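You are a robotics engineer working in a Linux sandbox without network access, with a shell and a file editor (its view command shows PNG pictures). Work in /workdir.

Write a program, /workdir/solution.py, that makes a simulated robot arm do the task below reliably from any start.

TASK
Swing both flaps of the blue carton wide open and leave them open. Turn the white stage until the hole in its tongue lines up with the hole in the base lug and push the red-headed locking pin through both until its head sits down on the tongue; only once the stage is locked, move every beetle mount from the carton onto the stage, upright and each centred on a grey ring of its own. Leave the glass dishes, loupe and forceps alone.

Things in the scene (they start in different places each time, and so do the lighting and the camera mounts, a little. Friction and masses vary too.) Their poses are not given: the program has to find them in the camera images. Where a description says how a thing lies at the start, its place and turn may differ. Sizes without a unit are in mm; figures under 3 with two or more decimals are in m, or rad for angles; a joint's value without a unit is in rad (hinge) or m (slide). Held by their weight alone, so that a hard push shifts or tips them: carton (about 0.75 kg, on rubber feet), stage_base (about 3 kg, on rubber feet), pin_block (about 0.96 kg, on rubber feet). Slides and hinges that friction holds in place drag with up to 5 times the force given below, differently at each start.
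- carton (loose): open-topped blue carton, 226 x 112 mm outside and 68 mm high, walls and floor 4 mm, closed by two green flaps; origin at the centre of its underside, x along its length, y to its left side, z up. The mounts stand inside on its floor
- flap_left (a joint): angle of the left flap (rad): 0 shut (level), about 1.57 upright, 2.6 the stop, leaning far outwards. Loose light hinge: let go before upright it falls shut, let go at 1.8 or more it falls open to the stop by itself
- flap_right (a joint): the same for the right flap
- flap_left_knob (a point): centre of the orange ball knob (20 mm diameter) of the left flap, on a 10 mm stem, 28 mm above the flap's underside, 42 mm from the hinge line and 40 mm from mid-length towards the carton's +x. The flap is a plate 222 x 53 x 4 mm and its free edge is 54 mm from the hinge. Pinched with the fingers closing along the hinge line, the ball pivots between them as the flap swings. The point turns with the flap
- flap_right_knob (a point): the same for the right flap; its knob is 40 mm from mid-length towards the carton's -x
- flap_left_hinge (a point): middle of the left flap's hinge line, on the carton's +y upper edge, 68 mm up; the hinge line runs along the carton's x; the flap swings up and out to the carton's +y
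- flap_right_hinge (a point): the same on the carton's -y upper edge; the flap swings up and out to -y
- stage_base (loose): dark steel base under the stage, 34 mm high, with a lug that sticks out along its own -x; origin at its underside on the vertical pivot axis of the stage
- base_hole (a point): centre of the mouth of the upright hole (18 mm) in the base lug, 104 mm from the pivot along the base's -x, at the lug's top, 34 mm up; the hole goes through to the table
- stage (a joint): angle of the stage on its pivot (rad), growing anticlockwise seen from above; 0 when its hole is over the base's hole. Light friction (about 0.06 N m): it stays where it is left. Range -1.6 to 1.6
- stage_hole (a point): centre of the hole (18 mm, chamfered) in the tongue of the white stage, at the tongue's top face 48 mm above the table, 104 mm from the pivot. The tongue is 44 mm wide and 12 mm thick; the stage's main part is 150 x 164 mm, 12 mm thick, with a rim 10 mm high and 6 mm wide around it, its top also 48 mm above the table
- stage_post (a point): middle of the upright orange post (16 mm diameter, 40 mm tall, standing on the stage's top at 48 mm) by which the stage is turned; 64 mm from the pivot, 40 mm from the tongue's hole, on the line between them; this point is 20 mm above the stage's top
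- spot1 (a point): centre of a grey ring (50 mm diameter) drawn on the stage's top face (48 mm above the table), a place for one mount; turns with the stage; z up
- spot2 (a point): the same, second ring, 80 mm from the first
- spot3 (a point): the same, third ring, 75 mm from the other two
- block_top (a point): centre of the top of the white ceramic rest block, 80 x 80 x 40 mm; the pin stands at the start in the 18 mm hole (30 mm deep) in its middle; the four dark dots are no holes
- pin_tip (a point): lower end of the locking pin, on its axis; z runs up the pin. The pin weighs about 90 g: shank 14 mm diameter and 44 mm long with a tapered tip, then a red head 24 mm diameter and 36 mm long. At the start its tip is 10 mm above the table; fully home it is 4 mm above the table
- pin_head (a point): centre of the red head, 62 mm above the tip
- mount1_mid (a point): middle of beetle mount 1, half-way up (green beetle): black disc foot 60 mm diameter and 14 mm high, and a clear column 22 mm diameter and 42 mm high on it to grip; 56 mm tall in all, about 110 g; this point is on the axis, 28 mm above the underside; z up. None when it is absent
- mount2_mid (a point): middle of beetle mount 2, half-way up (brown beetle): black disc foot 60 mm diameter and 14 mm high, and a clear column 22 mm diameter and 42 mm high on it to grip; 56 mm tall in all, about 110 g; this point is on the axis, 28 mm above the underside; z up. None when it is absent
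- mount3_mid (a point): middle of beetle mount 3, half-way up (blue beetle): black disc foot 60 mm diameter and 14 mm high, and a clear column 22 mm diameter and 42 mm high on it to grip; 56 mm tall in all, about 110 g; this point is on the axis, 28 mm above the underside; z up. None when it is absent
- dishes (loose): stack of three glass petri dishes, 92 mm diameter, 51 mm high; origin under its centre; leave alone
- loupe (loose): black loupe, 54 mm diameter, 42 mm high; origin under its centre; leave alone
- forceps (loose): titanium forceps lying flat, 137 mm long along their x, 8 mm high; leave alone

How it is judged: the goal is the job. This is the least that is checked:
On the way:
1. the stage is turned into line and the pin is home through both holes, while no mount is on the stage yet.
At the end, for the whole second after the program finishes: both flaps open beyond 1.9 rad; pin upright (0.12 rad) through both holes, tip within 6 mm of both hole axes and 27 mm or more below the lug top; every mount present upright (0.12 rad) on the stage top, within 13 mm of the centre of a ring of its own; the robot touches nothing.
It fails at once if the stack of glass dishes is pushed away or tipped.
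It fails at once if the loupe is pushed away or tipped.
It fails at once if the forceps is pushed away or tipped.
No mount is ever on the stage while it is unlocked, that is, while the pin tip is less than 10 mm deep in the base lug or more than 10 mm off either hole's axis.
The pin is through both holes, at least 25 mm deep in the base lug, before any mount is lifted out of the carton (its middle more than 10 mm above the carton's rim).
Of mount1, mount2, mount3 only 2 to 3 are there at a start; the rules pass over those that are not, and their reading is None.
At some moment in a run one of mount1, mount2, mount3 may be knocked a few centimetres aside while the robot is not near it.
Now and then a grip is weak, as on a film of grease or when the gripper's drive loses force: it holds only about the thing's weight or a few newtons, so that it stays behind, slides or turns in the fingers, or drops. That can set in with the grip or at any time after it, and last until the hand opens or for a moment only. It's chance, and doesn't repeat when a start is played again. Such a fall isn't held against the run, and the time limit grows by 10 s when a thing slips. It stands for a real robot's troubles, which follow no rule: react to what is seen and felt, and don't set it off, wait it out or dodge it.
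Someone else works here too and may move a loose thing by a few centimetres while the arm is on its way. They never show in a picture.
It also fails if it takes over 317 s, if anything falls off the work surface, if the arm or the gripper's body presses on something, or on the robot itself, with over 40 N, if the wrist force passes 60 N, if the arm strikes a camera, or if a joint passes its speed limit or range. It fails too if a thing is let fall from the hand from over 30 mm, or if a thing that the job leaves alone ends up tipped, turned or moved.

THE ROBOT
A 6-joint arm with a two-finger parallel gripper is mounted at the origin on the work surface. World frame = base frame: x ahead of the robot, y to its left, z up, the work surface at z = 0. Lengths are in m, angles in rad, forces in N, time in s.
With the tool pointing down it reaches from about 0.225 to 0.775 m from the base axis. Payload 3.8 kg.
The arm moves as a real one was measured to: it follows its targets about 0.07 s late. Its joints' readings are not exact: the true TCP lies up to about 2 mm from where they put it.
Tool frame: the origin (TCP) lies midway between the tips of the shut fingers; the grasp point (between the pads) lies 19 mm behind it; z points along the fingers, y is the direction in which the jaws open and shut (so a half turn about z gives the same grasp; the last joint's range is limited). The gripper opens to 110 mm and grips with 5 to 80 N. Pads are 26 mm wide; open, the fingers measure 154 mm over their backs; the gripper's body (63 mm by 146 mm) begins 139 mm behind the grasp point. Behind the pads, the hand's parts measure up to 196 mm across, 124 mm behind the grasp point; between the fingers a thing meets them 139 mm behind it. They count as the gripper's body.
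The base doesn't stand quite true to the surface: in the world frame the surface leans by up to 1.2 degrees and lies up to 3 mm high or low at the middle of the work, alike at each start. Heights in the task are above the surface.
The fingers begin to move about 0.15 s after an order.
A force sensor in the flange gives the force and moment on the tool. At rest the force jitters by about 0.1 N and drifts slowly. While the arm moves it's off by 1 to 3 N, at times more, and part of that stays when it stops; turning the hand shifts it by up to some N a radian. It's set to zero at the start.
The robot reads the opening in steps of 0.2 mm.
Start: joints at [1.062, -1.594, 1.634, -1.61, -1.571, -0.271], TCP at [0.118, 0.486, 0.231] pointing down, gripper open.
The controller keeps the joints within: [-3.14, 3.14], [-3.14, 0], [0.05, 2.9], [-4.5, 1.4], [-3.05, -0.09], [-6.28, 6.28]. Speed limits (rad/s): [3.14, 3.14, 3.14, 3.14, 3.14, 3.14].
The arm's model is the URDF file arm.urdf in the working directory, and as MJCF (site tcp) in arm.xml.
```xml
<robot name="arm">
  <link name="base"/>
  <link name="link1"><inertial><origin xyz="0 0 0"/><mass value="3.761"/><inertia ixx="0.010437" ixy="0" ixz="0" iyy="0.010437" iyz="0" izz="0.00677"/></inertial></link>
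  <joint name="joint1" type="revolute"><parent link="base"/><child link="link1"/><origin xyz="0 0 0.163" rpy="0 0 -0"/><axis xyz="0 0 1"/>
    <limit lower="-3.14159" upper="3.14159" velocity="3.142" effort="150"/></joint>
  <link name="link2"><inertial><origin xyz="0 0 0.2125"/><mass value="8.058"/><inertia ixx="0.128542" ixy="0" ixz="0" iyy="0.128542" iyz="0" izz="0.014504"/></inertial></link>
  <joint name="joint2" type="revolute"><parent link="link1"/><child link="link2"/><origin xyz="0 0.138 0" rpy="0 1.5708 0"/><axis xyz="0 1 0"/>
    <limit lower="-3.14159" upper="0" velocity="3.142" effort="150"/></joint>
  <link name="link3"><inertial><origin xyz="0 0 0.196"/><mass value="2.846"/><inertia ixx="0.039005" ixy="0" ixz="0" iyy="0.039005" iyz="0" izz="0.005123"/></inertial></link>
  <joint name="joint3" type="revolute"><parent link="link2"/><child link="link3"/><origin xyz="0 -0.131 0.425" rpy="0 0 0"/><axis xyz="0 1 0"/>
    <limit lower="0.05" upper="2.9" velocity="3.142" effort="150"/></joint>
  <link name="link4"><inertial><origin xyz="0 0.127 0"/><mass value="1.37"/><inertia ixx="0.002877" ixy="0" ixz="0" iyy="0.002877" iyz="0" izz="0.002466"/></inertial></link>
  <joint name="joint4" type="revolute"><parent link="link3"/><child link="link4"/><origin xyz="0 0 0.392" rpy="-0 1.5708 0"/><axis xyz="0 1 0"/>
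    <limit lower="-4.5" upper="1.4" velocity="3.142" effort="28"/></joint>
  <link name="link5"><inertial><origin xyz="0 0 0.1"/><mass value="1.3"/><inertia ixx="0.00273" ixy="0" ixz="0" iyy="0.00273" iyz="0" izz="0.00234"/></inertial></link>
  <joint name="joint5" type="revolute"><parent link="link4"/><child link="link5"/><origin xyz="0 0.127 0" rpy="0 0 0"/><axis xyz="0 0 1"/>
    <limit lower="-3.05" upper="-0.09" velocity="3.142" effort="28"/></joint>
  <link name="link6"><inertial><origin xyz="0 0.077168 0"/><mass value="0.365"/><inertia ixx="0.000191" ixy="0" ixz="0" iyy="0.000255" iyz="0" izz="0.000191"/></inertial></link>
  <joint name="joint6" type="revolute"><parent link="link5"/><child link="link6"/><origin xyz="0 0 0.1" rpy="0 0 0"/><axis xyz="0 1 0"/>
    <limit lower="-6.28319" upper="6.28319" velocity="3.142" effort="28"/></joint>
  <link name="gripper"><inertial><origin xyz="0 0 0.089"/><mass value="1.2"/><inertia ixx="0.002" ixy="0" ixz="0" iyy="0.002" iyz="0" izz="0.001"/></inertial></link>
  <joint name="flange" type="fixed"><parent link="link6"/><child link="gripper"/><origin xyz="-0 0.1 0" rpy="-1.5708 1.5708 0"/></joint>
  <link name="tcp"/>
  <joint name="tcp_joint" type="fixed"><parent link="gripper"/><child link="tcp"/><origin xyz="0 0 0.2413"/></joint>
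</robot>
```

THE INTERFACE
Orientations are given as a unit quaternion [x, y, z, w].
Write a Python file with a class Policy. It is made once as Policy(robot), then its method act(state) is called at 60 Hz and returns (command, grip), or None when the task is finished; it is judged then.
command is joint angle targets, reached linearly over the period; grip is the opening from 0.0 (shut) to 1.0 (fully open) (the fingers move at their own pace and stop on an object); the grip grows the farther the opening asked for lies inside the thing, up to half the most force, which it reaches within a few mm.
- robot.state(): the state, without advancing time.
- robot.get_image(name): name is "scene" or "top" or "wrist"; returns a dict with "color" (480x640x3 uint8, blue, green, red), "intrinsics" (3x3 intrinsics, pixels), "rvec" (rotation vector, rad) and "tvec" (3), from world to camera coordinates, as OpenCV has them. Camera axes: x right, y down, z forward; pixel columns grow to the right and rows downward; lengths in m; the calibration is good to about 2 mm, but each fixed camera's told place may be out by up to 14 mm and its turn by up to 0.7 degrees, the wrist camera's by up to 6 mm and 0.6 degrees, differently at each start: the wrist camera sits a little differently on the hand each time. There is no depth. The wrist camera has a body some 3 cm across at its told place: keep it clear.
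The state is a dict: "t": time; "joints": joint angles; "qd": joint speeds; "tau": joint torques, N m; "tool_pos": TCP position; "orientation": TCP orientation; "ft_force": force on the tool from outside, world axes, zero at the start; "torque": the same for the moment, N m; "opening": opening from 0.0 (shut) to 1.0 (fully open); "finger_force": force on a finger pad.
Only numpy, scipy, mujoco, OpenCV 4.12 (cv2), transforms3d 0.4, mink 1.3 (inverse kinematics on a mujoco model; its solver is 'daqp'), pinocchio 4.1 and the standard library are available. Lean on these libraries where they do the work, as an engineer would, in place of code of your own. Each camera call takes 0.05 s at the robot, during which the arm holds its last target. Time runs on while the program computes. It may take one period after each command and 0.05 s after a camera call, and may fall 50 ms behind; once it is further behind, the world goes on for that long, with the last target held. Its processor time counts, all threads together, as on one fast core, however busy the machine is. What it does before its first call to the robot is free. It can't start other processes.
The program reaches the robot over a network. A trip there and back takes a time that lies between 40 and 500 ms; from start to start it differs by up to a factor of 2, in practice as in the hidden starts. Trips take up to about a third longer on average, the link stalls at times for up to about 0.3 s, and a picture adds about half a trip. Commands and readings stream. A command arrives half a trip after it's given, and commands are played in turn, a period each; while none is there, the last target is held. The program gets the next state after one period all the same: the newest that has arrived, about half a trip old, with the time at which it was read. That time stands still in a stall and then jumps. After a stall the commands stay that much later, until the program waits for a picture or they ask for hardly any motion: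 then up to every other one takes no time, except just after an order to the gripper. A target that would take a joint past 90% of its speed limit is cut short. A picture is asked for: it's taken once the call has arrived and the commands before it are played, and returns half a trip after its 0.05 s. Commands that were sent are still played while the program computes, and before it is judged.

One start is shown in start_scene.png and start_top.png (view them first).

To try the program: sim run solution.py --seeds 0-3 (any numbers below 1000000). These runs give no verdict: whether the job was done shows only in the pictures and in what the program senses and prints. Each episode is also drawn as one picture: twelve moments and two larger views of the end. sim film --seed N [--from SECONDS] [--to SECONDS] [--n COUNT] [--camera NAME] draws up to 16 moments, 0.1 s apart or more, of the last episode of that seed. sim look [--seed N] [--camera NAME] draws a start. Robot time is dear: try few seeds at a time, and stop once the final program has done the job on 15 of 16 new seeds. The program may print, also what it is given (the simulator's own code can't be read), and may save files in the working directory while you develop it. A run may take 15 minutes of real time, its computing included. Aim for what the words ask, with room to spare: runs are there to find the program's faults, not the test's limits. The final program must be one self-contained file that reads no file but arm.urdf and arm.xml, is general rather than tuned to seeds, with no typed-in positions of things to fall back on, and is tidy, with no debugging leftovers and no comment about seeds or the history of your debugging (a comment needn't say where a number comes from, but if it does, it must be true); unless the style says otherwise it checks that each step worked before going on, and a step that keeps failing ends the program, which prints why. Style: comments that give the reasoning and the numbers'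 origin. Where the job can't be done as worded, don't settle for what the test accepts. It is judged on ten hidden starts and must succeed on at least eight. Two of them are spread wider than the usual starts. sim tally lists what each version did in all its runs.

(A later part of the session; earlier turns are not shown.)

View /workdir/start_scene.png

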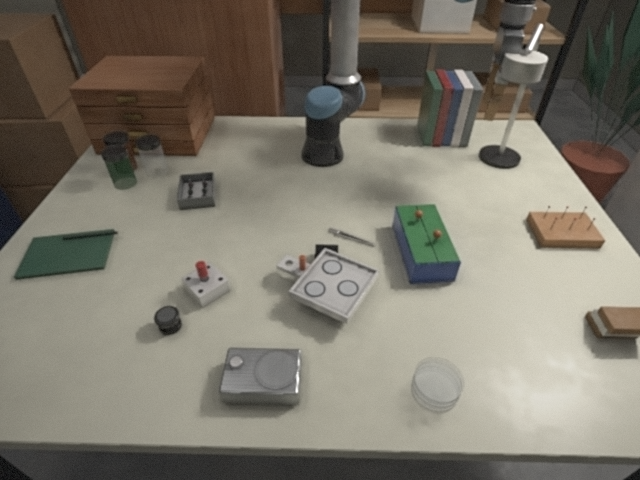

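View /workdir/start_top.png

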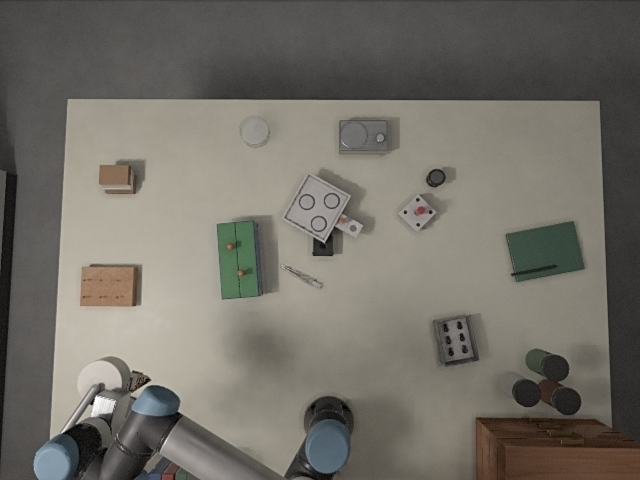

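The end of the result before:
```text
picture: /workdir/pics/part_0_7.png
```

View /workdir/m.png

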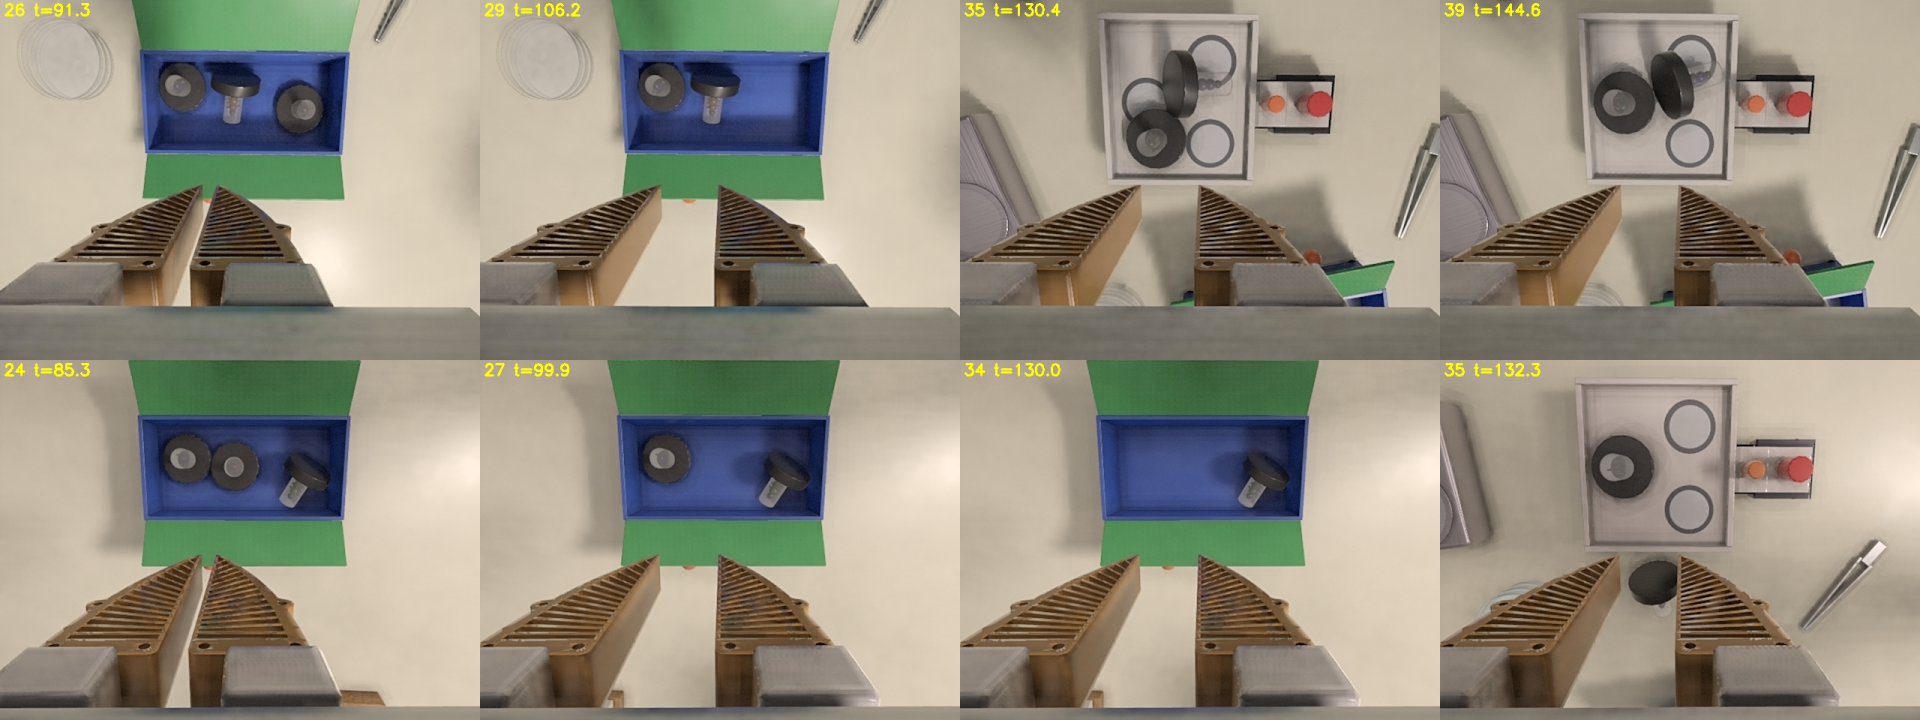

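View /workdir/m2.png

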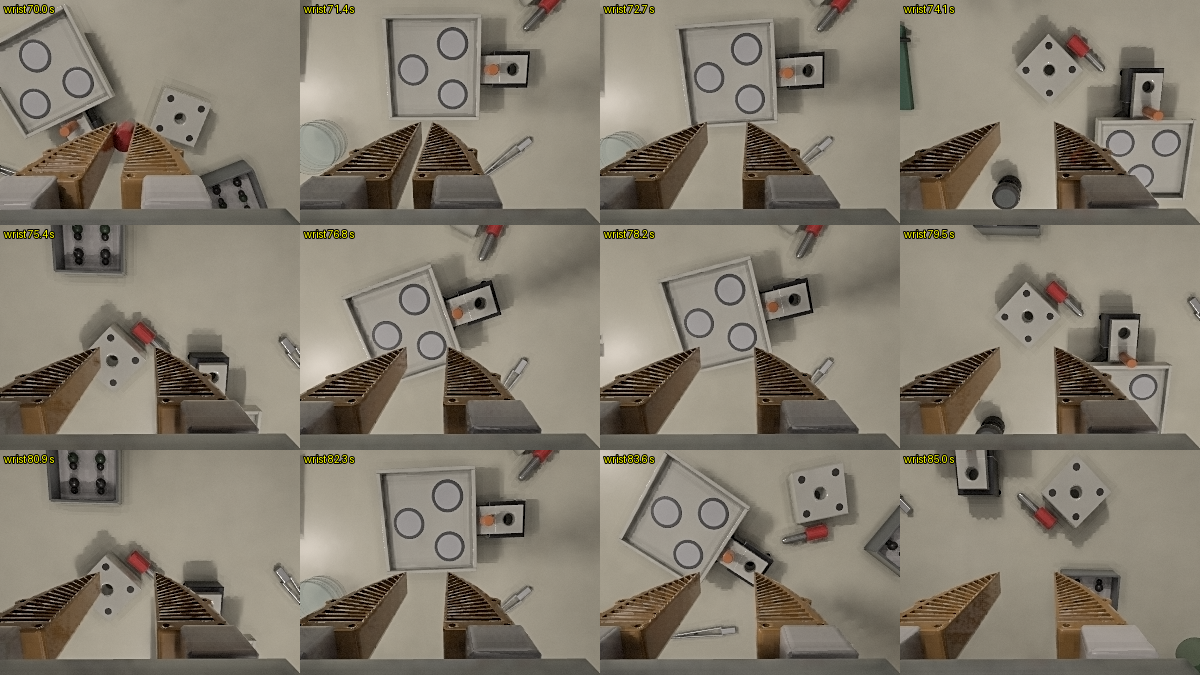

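```bash
cd /workdir; cp solution.py dev/v1.py; cat > dev/e3.py <<'E'
from ed import edit
edit(
'A tool pose is (x, y, z, yaw, tilt), the tilt being about the axis along which the jaws close.',
'A tool pose is (x, y, z, yaw, tilt, roll); see tool_axes.',
'import least_squares, minimize','import differential_evolution, least_squares, minimize',
'''PIN_LENGTH, PIN_HEAD_LENGTH, PIN_HEAD_WIDTH = 0.080, 0.036, 0.024
''','''PIN_LENGTH, PIN_HEAD_LENGTH, PIN_HEAD_WIDTH, PIN_SHANK_WIDTH = 0.080, 0.036, 0.024, 0.014
''',
'''TRIES = 5
''','''PIN_CARRY = POST_TOP + 0.010  # height of the carried pin's tip
MOUNT_CARRY = STAGE_TOP + MOUNT_HEIGHT + 0.012  # a carried foot clears placed mounts and the flaps
TRIES = 5
''',
'''# ======================================== Geometry''','''class Slipped(Exception):
    """The thing in the hand is gone."""


# ======================================== Geometry''',
('def tool_axes','def surface_frame'),'''def unit(vectors):
    return vectors / np.maximum(np.linalg.norm(vectors, axis=-1, keepdims=True), 1e-9)


def tool_axes(yaw, tilt=0.0, roll=0.0):
    """Tool pointing down, its x along yaw. Tilt swings the tips towards yaw, roll to the left of it."""
    return Rotation.from_euler("ZYX", [yaw, -tilt, np.pi + roll]).as_matrix()


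''',
('        return {"light"','    def project'),'''        dark, green, not_blue = -np.log(b + g + r), (g - np.maximum(r, b)) / g, (r - b) / b
        if name == "black":  # 1 on a mount's foot; 0 on table, stage, carton and light shadows
            shade = dark - np.percentile(dark[::4, ::4], 25)
            return (np.clip((shade - 0.3) / 0.5, 0, 1) * np.clip((not_blue + 0.35) / 0.2, 0, 1)
                    * np.clip((0.15 - green) / 0.08, 0, 1)).astype(np.float32)
        return {"dark": dark, "green": green, "not blue": np.clip(not_blue, -0.5, 0),
                "orange": (r - g) / (r + g), "red": np.maximum((r - 2 * g + b) / (r + g), 0)}[name]

''',
('    def sample(self','    def relevel'),'''    def on_level(self, pixel, z):
        ray = self.axes @ np.linalg.solve(self.K, [*pixel, 1.0])
        return (self.origin + ray * (z - self.origin[2]) / ray[2])[:2]

    def read(self, channel, points):
        """The channel's values at a 2-D array of points."""
        uv = self.project(points).astype(np.float32)
        return cv2.remap(channel, uv[..., 0], uv[..., 1], cv2.INTER_LINEAR,
                         borderMode=cv2.BORDER_REPLICATE)

    def sample(self, channel, xy, z):
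        return self.read(channel, at_height(xy, z))

''',
'def find_round(view, name, guess, half, width, z):','def find_round(view, name, guess, half, width, z, least_share=0.6):',
'        if share > 0.6:','        if share > least_share:',
'''def within_reach''','''def black_blobs(view, known=(), last_row=FINGER_ROW):
    """Rough places of black things at least 16 mm thick, thickest first.

    known lists the (centre, radius) of those to pass over.
    """
    mask = np.uint8(view.channel("black")[:last_row] > 0.6)
    for centre, radius in known:
        pixels = radius * view.K[0, 0] / (view.origin[2] - centre[2])
        cv2.circle(mask, np.int32(view.project(centre)), int(pixels), 0, cv2.FILLED)
    level = 0.04  # between a foot on the table and one on the stage
    pixel = (view.origin[2] - level) / view.K[0, 0]
    depth = pixel * cv2.distanceTransform(mask, cv2.DIST_L2, 5)
    where = np.dstack(np.indices(mask.shape)[::-1])
    return [view.on_level(spot, level) for spot in peaks(depth, where, int(0.06 / pixel), 0.008)]


def outline_steps(view, channel, centres, axes, radius, length):
    """For many cylinder poses: the channel's step across pieces of the outline, and their weights."""
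    sight = unit(centres - view.origin)
    right = unit(np.cross(view.axes[:, 1], sight))
    across = np.stack([right, np.cross(sight, right)], axis=1)
    angles = np.linspace(0, 2 * np.pi, 24, endpoint=False)
    # The outline is the polygon through the cylinder's extreme points in each direction.
    directions, axes = heading(angles) @ across, axes[:, None]
    along = np.sum(directions * axes, axis=-1, keepdims=True)
    corners = (centres[:, None] + radius * unit(directions - along * axes)
               + np.sign(along) * length / 2 * axes)
    sides = np.roll(corners, -1, axis=1) - corners
    points = np.concatenate([corners + share * sides for share in (0.2, 0.5, 0.8)], axis=1)
    normals = np.tile(np.cross(sides, sight[:, None]), (1, 3, 1))
    weights = np.linalg.norm(normals, axis=-1)
    # The narrow step makes the fit sharp, the wide one lets the search find it.
    steps = sum(view.read(channel, points - gap * unit(normals)) - view.read(channel, points + gap * unit(normals))
                for gap in (0.001, 0.004)) / 2
    return steps, weights / weights.sum(axis=1, keepdims=True)


def fit_cylinder(views, channels, guess, radius, length):
    """Centre and upward axis of a cylinder in any pose, from channels that are 1 on it; or None."""
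    def poses(x):
        return x[:3].T, at_height(heading(x[3]) * np.cos(x[4])[:, None], np.sin(x[4]))

    def cost(x):
        outlines = (outline_steps(view, channel, *poses(x), radius, length)
                    for view, channel in zip(views, channels))
        return -np.mean([np.sum(steps * weights, axis=1) for steps, weights in outlines], axis=0)

    bounds = [(guess[0] - 0.025, guess[0] + 0.025), (guess[1] - 0.025, guess[1] + 0.025),
              (0.003, 0.11), (-3.6, 3.6), (-0.2, np.pi / 2)]
    fit = differential_evolution(cost, bounds, popsize=30, maxiter=90, tol=0.003, seed=0,
                                 vectorized=True, updating="deferred", polish=False)
    (centre,), (axis,) = poses(fit.x[:, None])
    return (centre, axis * np.copysign(1, axis[2])) if fit.fun < -0.3 else None


def fit_pin(views, guess):
    """Centre of the pin's head and the direction from there to its tip, or None."""
    reds = [np.clip(view.channel("red") / 0.2, 0, 1) for view in views]
    head = fit_cylinder(views, reds, guess, PIN_HEAD_WIDTH / 2, PIN_HEAD_LENGTH)
    if head is None:
        return None
    centre, axis = head
    if axis[2] > 0.7:
        return centre, -axis
    # The shank is at that end of the head where an outline of its size shows.
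    ends, shown = np.array([axis, -axis]), 0
    for view in views:
        steps, weights = outline_steps(view, view.channel("dark"), centre + PIN_LENGTH / 2 * ends, ends,
                                       PIN_SHANK_WIDTH / 2, PIN_HEAD_LENGTH)
        shown += np.sum(np.minimum(np.abs(steps), 0.3) * weights, axis=1)
    return centre, ends[shown.argmax()]


def fit_mount(views, guess):
    """Centre of a mount's foot and the direction from there up its column, or None."""
    foot = fit_cylinder(views, [view.channel("black") for view in views], guess, FOOT_RADIUS, FOOT_HEIGHT)
    if foot is None:
        return None
    # The column is too clear to see. A toppled mount rests on its foot's rim and its column's end,
    # so with the foot on edge the column is on the side that points down.
    centre, axis = foot
    return centre, axis if axis[2] > 0.6 else -axis


def within_reach''',
'''def solve_camera''','''def clear_spot(top):
    """The place on the table, at a handy distance, that is furthest from anything in a top picture."""
    xy = grid(WORK_CENTRE, WORK_HALF, 0.003)
    flat = cv2.GaussianBlur(top.sample(top.channel("dark"), xy, 0.0), (0, 0), 1.0)
    room = cv2.distanceTransform(np.uint8(np.hypot(*np.gradient(flat)) < 0.03), cv2.DIST_L2, 5)
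    radius = dist(xy, 0)
    room[(radius < 0.34) | (radius > 0.55) | (np.abs(xy[..., 1]) > 0.7 * xy[..., 0])] = 0
    return xy[np.unravel_index(room.argmax(), room.shape)]


def solve_camera''',
('class Hand:','class Policy'),open('dev/body.txt').read()+'\n\n')
E
cat > dev/body.txt <<'E'
class Hand:
    """Tool motions, gripping and pictures. Reads self.state; leaves its orders in arm.q and gap."""

    def __init__(self, robot):
        self.robot = robot
        self.arm = mink.Configuration(mujoco.MjModel.from_xml_path("arm.xml"))
        self.task = mink.FrameTask("tcp", "site", position_cost=1.0, orientation_cost=1.0)
        self.limits = [mink.ConfigurationLimit(self.arm.model)]
        self.correction, self.surface = np.zeros(6), np.zeros(3)
        self.gap = FULL_OPENING
        self.load = None  # width of the thing being carried
        self.last_held = None  # where the hand last had a thing
        self.state = self.pose = None

    def start(self):
        self.arm.update(np.array(self.state["joints"]))
        axes = Rotation.from_quat(self.state["orientation"]).as_matrix()
        self.pose = np.array([*self.state["tool_pos"], bearing(axes[:, 0]), 0.0, 0.0])

    def sense(self, state):
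        self.state = state
        if self.load and self.holds(self.load):
            self.last_held = self.tip[:2]

    @property
    def tip(self):
        axes, origin = surface_frame(self.surface)
        return axes.T @ (self.state["tool_pos"] - origin)

    @property
    def yaw(self):
        return self.pose[3]

    @property
    def opening(self):
        return self.state["opening"] * FULL_OPENING

    def aim(self, place, angles):
        axes, origin = surface_frame(self.surface)
        goal = origin + axes @ place
        self.task.set_target(mink.SE3.from_rotation_and_translation(
            mink.SO3.from_matrix(axes @ tool_axes(*angles)), goal))
        before = self.arm.q.copy()
        for _ in range(2):  # two Newton steps suffice from the last period's solution
            step = mink.solve_ik(self.arm, [self.task], 1.0, "daqp", 1e-6, limits=self.limits)
            self.arm.integrate_inplace(step, 1.0)
        if dist(self.arm.data.site("tcp").xpos, goal) > 0.003:
            self.arm.update(before)
            raise Failure(f"the place {np.round(goal, 3)} is out of the arm's reach")
        self.pose = np.array([*place, *angles])

    def nearest_yaw(self, yaw, period=np.pi):
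        """The equivalent yaw that takes the least turning and keeps joint 6 well within its range."""
        options = wrap(yaw, period) + period * np.arange(-3, 2)
        options = options[np.abs(options + np.pi) < 1.4 * np.pi]  # joint 6 = joint 1 - yaw - pi
        return options[np.abs(options - self.yaw).argmin()]

    def wait(self, seconds):
        for _ in range(int(seconds * RATE)):
            yield

    @staticmethod
    def ease(seconds):
        """Shares from 0 to 1, one per period, starting and ending at rest."""
        return 0.5 - 0.5 * np.cos(np.linspace(0, np.pi, int(seconds * RATE) + 1)[1:])

    def move(self, place, angles=None, speed=0.2):
        """Go straight to the place and the (yaw, tilt, roll); without angles, they stay as they are."""
        start = self.pose
        change = np.array([*place, *(start[3:] if angles is None else angles)]) - start
        # At a mean 1 rad/s joint 6 peaks at half its speed limit. Leaning swings the whole wrist.
        lean = max(np.hypot(*start[4:]), np.hypot(*(start + change)[4:]))
        turning = abs(change[3]) * (1 + lean * (lean > 0.35)) + 1.5 * np.hypot(*change[4:])
        for share in self.ease(max(np.linalg.norm(change[:3]) / speed, turning, 0.5)):
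            self.aim(*np.split(start + share * change, 2))
            yield
        self.check_load()

    def move_z(self, z, speed=0.12):
        yield from self.move([*self.pose[:2], z], speed=speed)

    def back_off(self, length):
        yield from self.move(self.pose[:3] - length * tool_axes(*self.pose[3:])[:, 2], speed=0.05)

    def travel(self, place, yaw, tilt=0.0, roll=0.0):
        """Move to a place at HOVER or higher, going straight up first if the hand is lower."""
        if self.pose[2] < HOVER - 0.001:
            yield from self.move_z(HOVER)
        yield from self.move(place, (yaw, tilt, roll))

    def feel(self, *places):
        """Creep through the places. True at the last one; False, and stopped, if something resists."""
        yield from self.wait(0.3)
        rest = np.array(self.state["ft_force"])
        for place in places:
            start, length = self.pose[:3], max(dist(place, self.pose[:3]), 1e-6)
            direction, asked, doubt, waited = (place - start) / length, 0.0, 0, 0
            while True:
                self.check_load()
                reached = (self.tip - start) @ direction
                # A force must last to count, so that a jolt is not taken for a touch.
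                doubt = doubt + 1 if dist(self.state["ft_force"], rest) > TOUCH_FORCE else 0
                waited = waited + 1 if asked >= min(length, reached + LEAD) else 0
                if doubt > 0.15 * RATE or waited > 2 * RATE:
                    yield from self.move(start + (reached - 0.0005) * direction)
                    return False
                if not doubt:
                    if asked >= length and reached > length - 0.0006:
                        break
                    asked = min(asked + 0.03 / RATE, length, max(asked, reached + LEAD))
                    self.aim(start + asked * direction, self.pose[3:])
                yield
        return True

    def set_gap(self, gap):
        """Order an opening and wait until the fingers are there or have stopped on something."""
        self.gap, self.load = gap, None
        before, last, still = self.opening, self.opening, 0
        for _ in range(2 * RATE):
            yield
            moved = abs(self.opening - before) > 0.002
            still = still + 1 if moved and abs(self.opening - last) < 0.0001 else 0
            last = self.opening
            if abs(self.opening - gap) < 0.0005 or (still > 0.35 * RATE and gap < before):
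                return

    def grasp(self, width):
        """Grip with the full 40 N; if that is not felt on a thing of this width, open again."""
        before = self.gap
        yield from self.set_gap(max(width - 0.012, 0.0))
        if self.holds(width) and self.state["finger_force"] > 15:
            self.load = width
            return True
        yield from self.set_gap(before)
        return False

    def holds(self, width):
        """The pads were seen to give 3 to 5.5 mm under a full grip; empty fingers close 12 mm further."""
        return width - 0.009 < self.opening < width + 0.004

    def check_load(self):
        if self.load and not self.holds(self.load):
            self.load = None
            raise Slipped

    def fetch(self, place, angles, width, gap):
        """Feel the way to a grip along the fingers, take it and lift it clear. True if that worked."""
        pointing = tool_axes(*angles)[:, 2]
        above = place - pointing * max((HOVER - place[2]) / -pointing[2], 0.03)
        self.gap = gap
        yield from self.travel(above, *angles)
        yield from self.feel(place)
        if dist(self.pose[:3], place) < 0.004 and (yield from self.grasp(width)):
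            if (yield from self.feel(self.pose[:3] + [0, 0, 0.045])):
                yield from self.move_z(0.17, 0.08)
                return True
            yield from self.feel(place)
            yield from self.set_gap(gap)
        yield from self.move(above, speed=0.08)
        return False

    def look(self, camera="wrist"):
        yield from self.wait(0.25)  # the arm trails its targets by 0.07 s and then settles
        correction = self.correction if camera == "wrist" else np.zeros(6)
        return View(self.robot.get_image(camera), correction, self.surface)

    def look_down(self, xy, yaw, height=EYE_HEIGHT, tilt=0.0):
        """A wrist picture from straight above xy, or along the tilted tool at the stage's level."""
        axes = tool_axes(yaw, tilt)
        eye = at_height(xy, STAGE_TOP) - (height - STAGE_TOP) * axes[:, 2]
        yield from self.travel(eye - axes @ CAMERA_IN_TOOL, yaw, tilt)
        return (yield from self.look())

    def look_around(self, xy, yaw):
        """Three wrist pictures of xy, from above and from either side along the picture's length."""
        views = []
        for aside in (-0.09, 0.0, 0.09):
            views.append((yield from self.look_down(to_world(xy, yaw, [0, aside]), yaw)))
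        return views


# ========================================= The job =========================================

class Job:
    def __init__(self, hand):
        self.hand = hand
        self.stage = self.carton = self.pin = None  # the latest estimates
        self.spare = None  # a clear place on the table, for sorting out what has fallen
        self.black_things = []  # the loupe and whatever else is black from the start
        self.locked = False
        self.mount_count = 2  # the least there can be; raised by what the carton shows
        self.lying_grips = itertools.cycle([  # (distance from the head's centre, jaws' turn, width)
            (0.0, 0.0, PIN_HEAD_WIDTH),
            (0.032, 0.0, PIN_SHANK_WIDTH),
            ((PIN_LENGTH - PIN_HEAD_LENGTH) / 2, np.pi / 2, PIN_LENGTH)])
        self.jaw_turns = itertools.cycle([0.0, np.pi / 4, -np.pi / 4, np.pi / 2])

    def run(self):
        self.hand.start()
        try:
            yield from self.survey()
            yield from self.calibrate()
            yield from self.open_flaps()
            yield from self.repeat(self.advance_lock, 2 * TRIES, "the pin would not go home")
            yield from self.repeat(self.advance_mounts, 3 * TRIES, "not every mount could be put on a ring")
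            self.report(f"done: flaps open, stage locked, {self.mount_count} mounts on their rings")
        except Failure as failure:
            self.report(f"stopped: {failure}")
        yield from self.hand.wait(0.5)

    def repeat(self, step, times, complaint):
        for _ in range(times):
            try:
                if (yield from step()):
                    return
            except Slipped:
                self.report("it slipped out of the fingers")
                yield from self.hand.set_gap(0.04)
        raise Failure(complaint)

    def report(self, message):
        print(f"{self.hand.state['t']:.0f} s: {message}")

    # ---- Finding things ----

    def survey(self):
        for _ in range(TRIES):
            top = yield from self.hand.look("top")
            self.stage, self.carton, self.pin = rough_stage(top), rough_carton(top), rough_pin(top)
            if all(thing is not None for thing in (self.stage, self.carton, self.pin)):
                self.spare, self.black_things = clear_spot(top), black_blobs(top, last_row=None)
                return
        raise Failure("the top camera does not show the stage, the shut carton and the pin")

    def calibrate(self):
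        """Find the wrist camera's true mount and the work surface from six views of the rings.

        Turning the hand shows the camera's sideways error, tilting it the error along the tool,
        and stepping aside the camera's turn about its own axis.
        """
        hand = self.hand
        centre = to_world(self.stage.pivot, self.stage.yaw, RINGS.mean(0))
        poses = [(-0.5, 0.3, 0.0), (-0.5, -0.3, -0.1), (-1.0, 0.0, 0.1),  # yaw / pi, tilt, step aside
                 (-1.0, 0.0, -0.1), (-1.5, -0.3, 0.1), (-1.5, 0.3, 0.0)]
        for _ in range(3):
            views, sightings = [], []
            for half_turns, tilt, aside in poses:
                yaw = half_turns * np.pi
                view = yield from hand.look_down(to_world(centre, yaw, [0, aside]), yaw, 0.41, tilt)
                rings = order_rings(find_rings(view, centre), 0.002)
                if rings is not None:
                    centre = rings.mean(0)
                    views.append(view)
                    sightings.append(rings)
            if len(views) >= 5:
                correction, rings, misfit = solve_camera(views, sightings)
                if misfit < 1.0:  # pixels; a stage that stays put gives about 0.3
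                    break
            self.report("the views of the rings do not agree; taking them again")
            poses.reverse()
        else:
            raise Failure("the wrist camera could not be calibrated on the rings")
        hand.correction = correction
        surface = np.linalg.solve(np.c_[np.ones(3), rings[:, :2]], rings[:, 2] - STAGE_TOP)
        for share in hand.ease(0.5):  # blended in, as the new frame shifts the tool's target
            hand.surface = share * surface
            hand.aim(*np.split(hand.pose, 2))
            yield
        pivot, yaw, _ = fit_pose(RINGS, rings[:, :2])
        self.stage = Stage(pivot, yaw, self.stage.base_yaw)

    def see_stage(self):
        """Measure the stage from above its pivot, with the lug along the picture's long side."""
        for attempt in range(TRIES):
            guess = self.stage
            yaw = self.hand.nearest_yaw(guess.base_yaw + np.pi / 2)
            # With a thing in the hand, 10 mm aside keeps it from covering the nearest ring.
            eye = guess.pivot + (0.01 if self.hand.load else 0.0) * heading(yaw)
            view = yield from self.hand.look_down(eye, yaw, EYE_HEIGHT + 0.02 * attempt)
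            stage = find_stage(view, guess, self.locked)
            if stage is not None:
                self.stage = stage
                if dist(stage.pivot, guess.pivot) < 0.012:
                    return view
        raise Failure("the stage and its lug could not be measured")

    def see_carton(self):
        """Measure the carton from above its middle, where its walls hide none of its floor."""
        for attempt in range(TRIES):
            guess = self.carton
            yaw = self.hand.nearest_yaw(guess.yaw + np.pi / 2)
            view = yield from self.hand.look_down(guess.centre, yaw, 0.44 + 0.02 * attempt)
            carton = find_carton(view, guess)
            if carton is not None:
                self.carton = carton
                if dist(carton.centre, guess.centre) < 0.015:
                    return view
        raise Failure("the carton could not be measured")

    def away_from_carton(self, xy, direction):
        """+1 if the left of the direction, seen from xy, is the side away from the carton, else -1."""
        return -np.sign(heading(direction + np.pi / 2) @ (self.carton.centre - xy))

    # ---- Flaps ----

    def open_flaps(self):
        """Open what is shut. Gives the last picture of the carton and the upright mounts in it."""
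        for _ in range(TRIES + 2):
            view = yield from self.see_carton()
            carton = self.carton
            shut = [side for side, angle in carton.flaps.items() if angle < 2.0]
            if not shut:
                mounts = [axis for axis in find_mounts(view, carton.centre, 0.1, CARTON_FLOOR)
                          if in_carton(carton, axis, 0.02 - FOOT_RADIUS - 0.01)]
                self.mount_count = max(self.mount_count, len(mounts))
                return view, mounts
            yield from self.swing_flap(shut[0])
        raise Failure("a flap would not stay open")

    def swing_flap(self, side):
        self.report(f"opening the {'left' if side > 0 else 'right'} flap")
        hand, knob_z = self.hand, CARTON_RIM + KNOB_RISE
        depth = 0.012  # fingertips below the ball's centre; their corners then clear the flap
        guess, outward = knob_place(self.carton, side), heading(self.carton.yaw + side * np.pi / 2)
        yaw = hand.nearest_yaw(bearing(outward))
        hand.gap = 0.05
        yield from hand.travel([*guess, HOVER], yaw)
        knob = find_round((yield from hand.look()), "orange", guess, 0.012, KNOB_WIDTH, knob_z)
        if knob is None or dist(knob, guess) > 0.008:
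            return
        yield from hand.move([*knob, knob_z + 0.014])
        if not (yield from hand.feel(at_height(knob, knob_z - depth))):
            return
        yield from hand.set_gap(KNOB_WIDTH - 0.0035)  # a light pinch, in which the ball can pivot
        # Swing to 2.05, well past the 1.8 from which the flap falls open. The hand leans outwards
        # as it goes, to keep the fingers off the flap's free edge.
        hinge, radius = knob + KNOB_INSET * outward, np.hypot(KNOB_INSET, KNOB_RISE)
        lean = -0.3 * np.sign(heading(yaw) @ outward)
        rest = np.array(hand.state["ft_force"])
        for share in hand.ease(3.0):
            if dist(hand.state["ft_force"], rest) > 2.5 * TOUCH_FORCE:
                break
            angle = np.arctan2(KNOB_RISE, KNOB_INSET) + 2.05 * share
            ball = at_height(hinge - radius * np.cos(angle) * outward, CARTON_RIM + radius * np.sin(angle))
            angles = (yaw, lean * share, 0.0)
            hand.aim(ball + depth * tool_axes(*angles)[:, 2], angles)
            yield
        yield from hand.set_gap(0.05)
        yield from hand.move([*(hand.pose[:2] + 0.02 * outward), 0.15], (yaw, 0, 0), 0.08)

    # ---- Stage and pin ----

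    def advance_lock(self):
        """Do the next thing that locking the stage needs. True once it is seen to be locked."""
        hand = self.hand
        yield from self.align_stage()
        top = yield from self.see_pin()
        if top is None:
            yield from self.recover_pin()
        elif dist(top[:2], base_hole(self.stage)) < 0.005 and top[2] < PIN_TOP_HOME + 0.002:
            self.report("the stage is locked")
            self.locked = True
        else:
            self.report("picking up the pin")
            yield from hand.move(top + [0, 0, 0.008], speed=0.1)
            if (yield from hand.feel(top - [0, 0, PIN_GRIP])) and (yield from hand.grasp(PIN_HEAD_WIDTH)):
                yield from hand.move_z(PIN_CARRY + PIN_LENGTH - PIN_GRIP, 0.08)
                yield from self.insert_pin([0, 0, PIN_LENGTH - PIN_GRIP])
        return self.locked

    def align_stage(self):
        hand = self.hand
        # Arm and pads give under the pivot's drag, so the hand must go further than the stage:
        # by 0 to 0.02 rad in trials. What a turn leaves corrects this first estimate.
        extra, direction = 0.01, 0
        for _ in range(TRIES + 1):
            hand.gap = 0.045
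            yield from self.see_stage()
            pivot, yaw, base_yaw = self.stage
            swing = wrap(base_yaw - yaw)
            if abs(swing) * HOLE_ARM < 0.0012:  # the pin has 2 mm of play all round in each hole
                return
            self.report(f"turning the stage by {swing:.3f} rad")
            if abs(swing) < 0.05:
                extra = np.clip(extra + direction * swing, 0, 0.05)
            swing, direction = swing + np.sign(swing) * extra, 0
            # The jaws close across the post's path, and the hand turns along with the stage.
            post, grip_yaw = pivot - POST_ARM * heading(yaw), hand.nearest_yaw(yaw + swing) - swing
            yield from hand.travel([*post, HOVER], grip_yaw)
            seen = find_round((yield from hand.look()), "orange", post, 0.01, POST_WIDTH, POST_TOP)
            if seen is None or dist(seen, post) > 0.004:
                continue
            z = STAGE_TOP + 0.016  # above the rim, which passes close by the fingers
            yield from hand.move_z(POST_TOP + 0.004)
            if not (yield from hand.feel(at_height(post, z))):
                continue
            yield from hand.set_gap(POST_WIDTH - 0.0025)  # about 10 N; the stage drags with up to 5
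            rest = np.array(hand.state["ft_force"])
            for share in hand.ease(1.0 + 2.5 * abs(swing)):
                if dist(hand.state["ft_force"], rest) > 4 * TOUCH_FORCE:
                    break
                place = pivot - POST_ARM * heading(yaw + share * swing)
                hand.aim(at_height(place, z), (grip_yaw + share * swing, 0.0, 0.0))
                yield
            direction = np.sign(swing)
            yield from hand.wait(0.3)
            yield from hand.set_gap(0.045)
        raise Failure("the stage would not turn into line")

    def see_pin(self):
        """Top centre of the pin, with the hand hovering over it; None if it is not found upright.

        One picture from straight above gives its place, a second from the hover its height.
        """
        hand, level = self.hand, PIN_TOP_AT_REST
        hand.gap = 0.06
        yaw = hand.nearest_yaw(self.stage.base_yaw)  # the same for both, so that their errors cancel
        for _ in range(2):  # once more if it stands so far aside that its flank shows
            guess = self.pin
            above = yield from hand.look_down(guess, yaw)
            place = find_round(above, "red", guess, 0.07, PIN_HEAD_WIDTH, level, least_share=0.75)
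            if place is None:
                return None
            self.pin = place
            if dist(place, guess) < 0.03:
                break
        yield from hand.travel([*place, HOVER + 0.015], yaw)
        aside = yield from hand.look()
        other = find_round(aside, "red", place, 0.02, PIN_HEAD_WIDTH, level)
        if other is None:
            return None
        fit = least_squares(lambda z: above.relevel(place, level, z[0]) - aside.relevel(other, level, z[0]),
                            [level], x_scale=0.001, gtol=1e-14)
        if np.abs(fit.fun).max() > 0.0015 or fit.x[0] < PIN_LENGTH - 0.005:
            return None  # it was moved between the pictures, or is too low to be standing
        return at_height(above.relevel(place, level, fit.x[0]), fit.x[0])

    def insert_pin(self, tip_in_tool, tilt=0.0):
        """Push the held pin home. It hangs upright when the tool has the given tilt."""
        hand = self.hand
        # Should it land beside the hole, the likeliest cause is a lean along the pads.
        for offset in 0.003 * np.array([[0, 0], [0, 0], [1, 0], [-1, 0], [2, 0], [-2, 0], [0, 1], [0, -1]]):
            yield from self.see_stage()
            stage = self.stage
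            if tilt:  # lean over the lug's corner, clear of the post, the carton and the robot's base
                side = self.away_from_carton(base_hole(stage), stage.base_yaw + np.pi)
                yaw = hand.nearest_yaw(stage.base_yaw + np.pi + side * np.pi / 3, 2 * np.pi)
            else:
                yaw = hand.nearest_yaw(stage.base_yaw)
            to_tip = tool_axes(yaw, tilt) @ tip_in_tool
            tongue, lug = (to_world(hole(stage), yaw, offset) for hole in (stage_hole, base_hole))
            yield from hand.move(at_height(tongue, PIN_CARRY) - to_tip, (yaw, tilt, 0))
            yield from hand.move_z(STAGE_TOP + 0.025 - to_tip[2])  # allows for a slide in the fingers
            # Once in the tongue, the pin itself steers it the last bit. The end lies 4 mm beyond
            # home, so that the move stops by the head being felt on the tongue.
            path = [at_height(tongue, LUG_TOP + 0.004), at_height(lug, LUG_TOP + 0.004), at_height(lug, 0.0)]
            yield from hand.feel(*(path - to_tip))
            if hand.pose[2] + to_tip[2] < LUG_TOP - 0.005:
                self.pin = lug
                yield from hand.set_gap(PIN_HEAD_WIDTH + 0.01)
                yield from hand.back_off(0.04)
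                return
            self.report("the pin met resistance above the lug's hole")
            yield from hand.move_z(PIN_CARRY - to_tip[2], 0.08)
        raise Failure("the pin does not enter the holes")

    def find_fallen_pin(self):
        """The pin's pose in any attitude, sought where it was last and then with the top camera."""
        hand = self.hand
        hand.gap = FULL_OPENING
        for ask_top in (False, True):
            if ask_top:
                yield from hand.travel(PARK, hand.yaw)
                guess = rough_pin((yield from hand.look("top")))
                self.pin = self.pin if guess is None else guess
            view = yield from hand.look_down(self.pin, hand.yaw)
            for spot in find_discs(view, "red", self.pin, 0.08, 0.014, 0.03, 0.08)[:1]:
                self.pin = spot
                pose = fit_pin((yield from hand.look_around(spot, hand.yaw)), spot)
                if pose is not None:
                    self.pin = pose[0][:2]
                    return pose
        return None

    def recover_pin(self):
        """Deal with a pin that is not standing where it was last seen."""
        hand = self.hand
        pose = yield from self.find_fallen_pin()
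        if pose is None:
            return
        head, to_tip = pose
        if to_tip[2] < -0.7:
            self.report("picking up the leaning pin")
            angles = (hand.nearest_yaw(bearing(to_tip), 2 * np.pi), np.arccos(-to_tip[2]), 0)
            place = head + (PIN_GRIP - PIN_HEAD_LENGTH / 2) * to_tip
            if (yield from hand.fetch(place, angles, PIN_HEAD_WIDTH, 0.04)):
                yield from self.insert_pin([0, 0, PIN_LENGTH - PIN_GRIP])
            return
        if dist(self.pin, self.spare) > 0.04:
            yield from self.lay_pin_aside(head, to_tip)
            return
        # Standing the pin up takes a quarter turn, shared between a lean at the grip and one at the
        # hole. The tips reach 4 mm past the head's centre, which keeps their corners off the tongue.
        self.report("standing the pin up")
        tilt, past = 0.6, 0.004
        angles = (hand.nearest_yaw(bearing(to_tip), 2 * np.pi), tilt, 0)
        along = at_height(heading(angles[0]), 0.0)
        place = at_height(head[:2], PIN_HEAD_WIDTH / 2 - 0.002) + past * along
        tip = at_height(head[:2], PIN_HEAD_WIDTH / 2) + (PIN_LENGTH - PIN_HEAD_LENGTH / 2) * along
        if (yield from hand.fetch(place, angles, PIN_HEAD_WIDTH, 0.05)):
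            yield from self.insert_pin((tip - place) @ tool_axes(*angles), tilt - np.pi / 2)

    def lay_pin_aside(self, head, to_tip):
        """Move the lying pin to the clear spot, trying grips in turn until one has room."""
        hand = self.hand
        self.report("moving the fallen pin into the clear")
        for along, jaw_turn, width in itertools.islice(self.lying_grips, 3):
            place = head + along * to_tip
            place[2] = max(place[2] - 0.008, 0.004)
            yaw = hand.nearest_yaw(bearing(to_tip) + jaw_turn)
            if (yield from hand.fetch(place, (yaw, 0, 0), width, width + 0.012)):
                # Tip towards the robot: the hand will then lean outwards, where the arm has room.
                outward = bearing(self.spare)
                yaw = hand.nearest_yaw(yaw + outward + np.pi - bearing(to_tip), 2 * np.pi)
                spot = self.spare - along * heading(outward)
                yield from hand.travel([*spot, hand.pose[2]], yaw)
                yield from hand.move_z(0.045)
                yield from hand.feel(at_height(spot, 0.002))
                yield from hand.set_gap(width + 0.02)
                self.pin = self.spare
                return

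    # ---- Mounts ----

    def advance_mounts(self):
        """Count the mounts, then fetch or put right one of them. True once all are seen on rings."""
        carton_view, waiting = yield from self.open_flaps()
        if waiting and len(waiting) + len(self.placed) >= self.mount_count and not self.in_doubt:
            yield from self.move_from_carton(waiting)
            return False
        stage_view = yield from self.see_placed()
        rings = to_world(self.stage.pivot, self.stage.yaw, RINGS)
        astray = [axis for axis in self.placed if dist(rings, axis).min() > 0.005]
        self.in_doubt = True
        if len(waiting) + len(self.placed) < self.mount_count:
            yield from self.recover_mount([stage_view, carton_view], waiting)
        elif astray:
            yield from self.move_mount(astray[0], STAGE_TOP, self.roomiest_yaw(astray[0]))
        elif waiting:
            yield from self.move_from_carton(waiting)
        else:
            return True
        return False

    def see_placed(self):
        """Measure the stage and the mounts that stand flat on it, clear of its rim."""
        view = yield from self.see_stage()
        centre = to_world(self.stage.pivot, self.stage.yaw, STAGE_BOX.mean(0))
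        self.placed = [axis for axis in find_mounts(view, centre, 0.09, STAGE_TOP)
                       if on_stage(self.stage, axis, -FOOT_RADIUS - 0.003)]
        return view

    def roomiest_yaw(self, axis):
        """The yaw at which the fingers pass furthest from the post, the carton and the other mounts."""
        stage = self.stage
        others = np.array([stage.pivot - POST_ARM * heading(stage.yaw), self.carton.centre]
                          + [other for other in self.placed if dist(other, axis) > FOOT_RADIUS])
        nearest = others[dist(others, axis).argmin()]
        return self.hand.nearest_yaw(bearing(nearest - axis))

    def move_from_carton(self, mounts):
        """Take the mount, and the turn of the hand, that leave the fingers the most room."""
        hand, carton = self.hand, self.carton
        at_rim = MOUNT_GAP / 2 + FINGER_TAPER * (CARTON_RIM - CARTON_FLOOR - MOUNT_GRIP)
        corners = np.array(list(itertools.product((-PAD_WIDTH / 2, PAD_WIDTH / 2), (-at_rim, at_rim))))

        def merit(choice):
            axis, yaw = choice
            outline = to_local(carton.centre, carton.yaw, to_world(axis, yaw, corners))
            room = np.min(CARTON_INSIDE - np.abs(outline))
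            # Second comes a camera over the open carton, whose walls then hide little of the foot.
            eye = axis + (tool_axes(yaw) @ CAMERA_IN_TOOL)[:2]
            outside = max(np.max(np.abs(to_local(carton.centre, carton.yaw, eye)) - CARTON_INSIDE), 0)
            effort = abs(hand.nearest_yaw(yaw, 2 * np.pi) - hand.yaw)
            return min(room, 0.008) - 0.1 * outside - 0.001 * effort

        axis, yaw = max(itertools.product(mounts, np.radians(np.arange(-180, 180, 10))), key=merit)
        yield from self.move_mount(axis, CARTON_FLOOR, hand.nearest_yaw(yaw, 2 * np.pi))

    def move_mount(self, guess, floor, yaw):
        """Take the upright mount at the guess to a ring, unless a last look finds it has been moved."""
        hand = self.hand
        self.report("picking up a mount")
        self.in_doubt = True
        hand.gap = 0.07
        yield from hand.travel([*guess, HOVER + 0.005], yaw)
        seen = find_mounts((yield from hand.look()), guess, 0.012, floor)
        if seen and dist(seen[0], guess) > 0.005:
            return
        if seen:
            axis = (seen[0] + guess) / 2
            hand.gap = MOUNT_GAP
            yield from hand.move([*axis, max(floor + MOUNT_HEIGHT + 0.008, CARTON_RIM + 0.006)], speed=0.06)
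            if (yield from hand.feel(at_height(axis, floor + MOUNT_GRIP))):
                if (yield from hand.grasp(COLUMN_WIDTH)):
                    yield from hand.move_z(MOUNT_CARRY + MOUNT_GRIP, 0.08)
                    yield from self.place_mount()
                return
        yield from self.retrieve_mount(guess)  # it is gone, or does not stand as flat as it seemed

    def place_mount(self):
        """Stand the held mount on a ring that is seen to be free, or else on the clear spot."""
        hand = self.hand
        view = yield from self.see_placed()
        visible = find_rings(view, self.stage.pivot)
        free = [ring for ring in to_world(self.stage.pivot, self.stage.yaw, RINGS)
                if np.any(dist(visible, ring) < 0.004)
                and all(dist(ring, axis) > 2 * FOOT_RADIUS + 0.003 for axis in self.placed)]
        spot, floor = (free[0], STAGE_TOP) if free else (self.spare, 0.0)
        yield from hand.move([*spot, hand.pose[2]])
        yield from hand.move_z(floor + MOUNT_GRIP + 0.025)  # allows for a slide in the fingers
        yield from hand.feel(at_height(spot, floor + MOUNT_GRIP - 0.002))
        yield from hand.set_gap(0.04)
        if free:
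            self.placed.append(spot)
            self.in_doubt = False

    def recover_mount(self, views, waiting):
        """Seek a mount that stands neither in the carton nor on the stage."""
        hand = self.hand
        self.report("a mount is missing")
        hand.gap = FULL_OPENING
        known = ([(at_height(axis, CARTON_FLOOR + FOOT_HEIGHT), 0.036) for axis in waiting]
                 + [(at_height(axis, STAGE_TOP + FOOT_HEIGHT), 0.036) for axis in self.placed]
                 + [(at_height(base_hole(self.stage), LUG_TOP - 0.01), 0.05)])
        tried = list(self.black_things)
        lost_at = self.carton.centre if hand.last_held is None else hand.last_held
        for wide_look in (None, 0.0, np.pi / 2):  # the pictures in hand, then two from higher up
            if wide_look is not None:
                views = [(yield from hand.look_down(lost_at, hand.nearest_yaw(wide_look), 0.5))]
            for guess in [blob for view in views for blob in black_blobs(view, known)]:
                if within_reach(guess) and all(dist(guess, other) > 0.04 for other in tried):
                    tried.append(guess)
                    if (yield from self.retrieve_mount(guess, known)):
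                        return

    def retrieve_mount(self, guess, known=()):
        """Measure a mount in any attitude and pick it up. False if there is none at the guess."""
        hand = self.hand
        hand.gap = FULL_OPENING
        views = yield from hand.look_around(guess, hand.nearest_yaw(self.carton.yaw + np.pi / 2))
        guess = min(black_blobs(views[1], known), key=lambda blob: dist(blob, guess), default=guess)
        pose = fit_mount(views, guess)
        if pose is None:
            return False
        foot, up = pose
        if up[2] < 0:
            yield from self.right_mount(foot, up)
            return True
        self.report("picking up a stray mount")
        # The fingers go along the column, turned about it a little more at each try.
        yaw = hand.nearest_yaw(self.roomiest_yaw(foot[:2]) + next(self.jaw_turns))
        ahead, left = to_local(0, yaw, -up[:2])
        angles = (yaw, np.arctan2(ahead, up[2]), np.arcsin(left))
        place = foot + (MOUNT_GRIP - FOOT_HEIGHT / 2) * up
        if (yield from hand.fetch(place, angles, COLUMN_WIDTH, MOUNT_GAP + 0.004)):
            yield from self.place_mount()
        return True

    def right_mount(self, foot, up):
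        """Pinch a toppled mount by the top of its foot's rim and tip it onto its foot at the clear spot."""
        hand = self.hand
        self.report("righting a toppled mount")
        yaw = hand.nearest_yaw(bearing(up) + np.pi / 2)
        side = np.sign(heading(yaw - np.pi / 2) @ up[:2])  # +1 if the tool's y runs up the column
        angles = (yaw, 0, -side * np.arcsin(up[2]))
        short = 0.015  # tips from the foot's centre: 4 mm short of the column
        if not (yield from hand.fetch(foot - short * tool_axes(*angles)[:, 2], angles, FOOT_HEIGHT, 0.03)):
            return
        # A mount's weight lies low: within 1.1 rad of upright it falls onto its foot. It is raised
        # to 0.8 from upright, with the hand leaning away from the carton, and let slide off the finger.
        rise = np.pi / 2 - 0.8
        outward = bearing(self.spare)
        column = outward - self.away_from_carton(self.spare, outward) * np.pi / 2
        yaw = hand.nearest_yaw(column + side * np.pi / 2, 2 * np.pi)
        yield from hand.travel([*self.spare, hand.pose[2]], yaw, 0, hand.pose[5])
        z = (FOOT_RADIUS + short) * np.cos(rise) + FOOT_HEIGHT / 2 * np.sin(rise)
        yield from hand.move([*self.spare, z + 0.04], (yaw, 0, -side * rise))
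        yield from hand.feel(at_height(self.spare, z - 0.004))
        yield from hand.set_gap(0.026)
        yield from hand.back_off(0.07)
E
python3 dev/e3.py; cat > dev/e4.py <<'E'
from ed import edit
edit('        self.hand.state = state\n','        self.hand.sense(state)\n',
'in_carton(carton, axis, 0.02 - FOOT_RADIUS - 0.01)]','''np.all(np.abs(to_local(carton.centre, carton.yaw, axis)) < CARTON_INSIDE - 0.02)]''',
'''        self.lying_grips =''','''        self.placed = []  # the mounts on the stage
        self.in_doubt = False  # the last move of a mount did not end as planned
        self.lying_grips =''',
'''PIN_GRIP = 0.028''','''MOUNT_GAP = 0.034  # opening on the way down: 6 mm to either side of the column
PIN_GRIP = 0.028''')
E
python3 dev/e4.py
sed -i "s/find_lying_pin find_lying_mount/fit_pin fit_mount clear_spot black_blobs/; s/(Job,'see_pin')\]/(Job,'see_pin'),(Hand,'fetch')]/" dev/tail.py
cat > dev/t8.py <<'E'
from off import *
import time
a=Rotation.from_euler("ZXY",[.4,np.pi,.3]).as_matrix(); print(np.abs(a-tool_axes(.4,.3)).max(), tool_axes(0,0,.3), tool_axes(0,.2,.3)[:,2])
o=[]
for tag,idx in (('d74406',(0,26,35,39)),('d88284',(0,24,35,26))):
    L,V=load(tag)
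    for i in idx:
        v=V[i]; im=cv2.cvtColor(np.uint8(v.channel('black')*255),8); im=cv2.addWeighted(im,.6,v.image['color'],.4,0)
        for b in black_blobs(v,last_row=None if i==0 else 258): cv2.circle(im,np.int32(v.project(at_height(b,.04))),5,(0,0,255),-1)
        if i==0: s=clear_spot(v); print(s); cv2.circle(im,np.int32(v.project(at_height(s,0))),9,(0,255,0),-1)
        o.append(cv2.resize(im,(480,360)))
cv2.imwrite('m.png',np.vstack([np.hstack(o[:4]),np.hstack(o[4:])]))
L,V=load('d74406'); t=time.time(); print(fit_mount([V[26],V[27],V[30]],(.585,.16)),time.time()-t)
for tag in (75923,97172,67606,82712,84945,84214):
    L,V=load(tag); print(clear_spot(V[0]))
E
python3 dev/t8.py
```

View /workdir/m.png

```text
0.0 [[ 1.       0.       0.     ]
 [ 0.      -0.95534  0.29552]
 [ 0.      -0.29552 -0.95534]] [ 0.1898   0.29552 -0.93629]
[ 0.305 -0.155]
[0.281 0.196]
(array([0.59133, 0.15927, 0.02512]), array([ 0.21676,  0.97414, -0.0637 ])) 0.877030611038208
[ 0.326 -0.098]
[ 0.32  -0.116]
[ 0.29  -0.179]
[0.377 0.262]
[0.311 0.139]
[ 0.305 -0.155]
```

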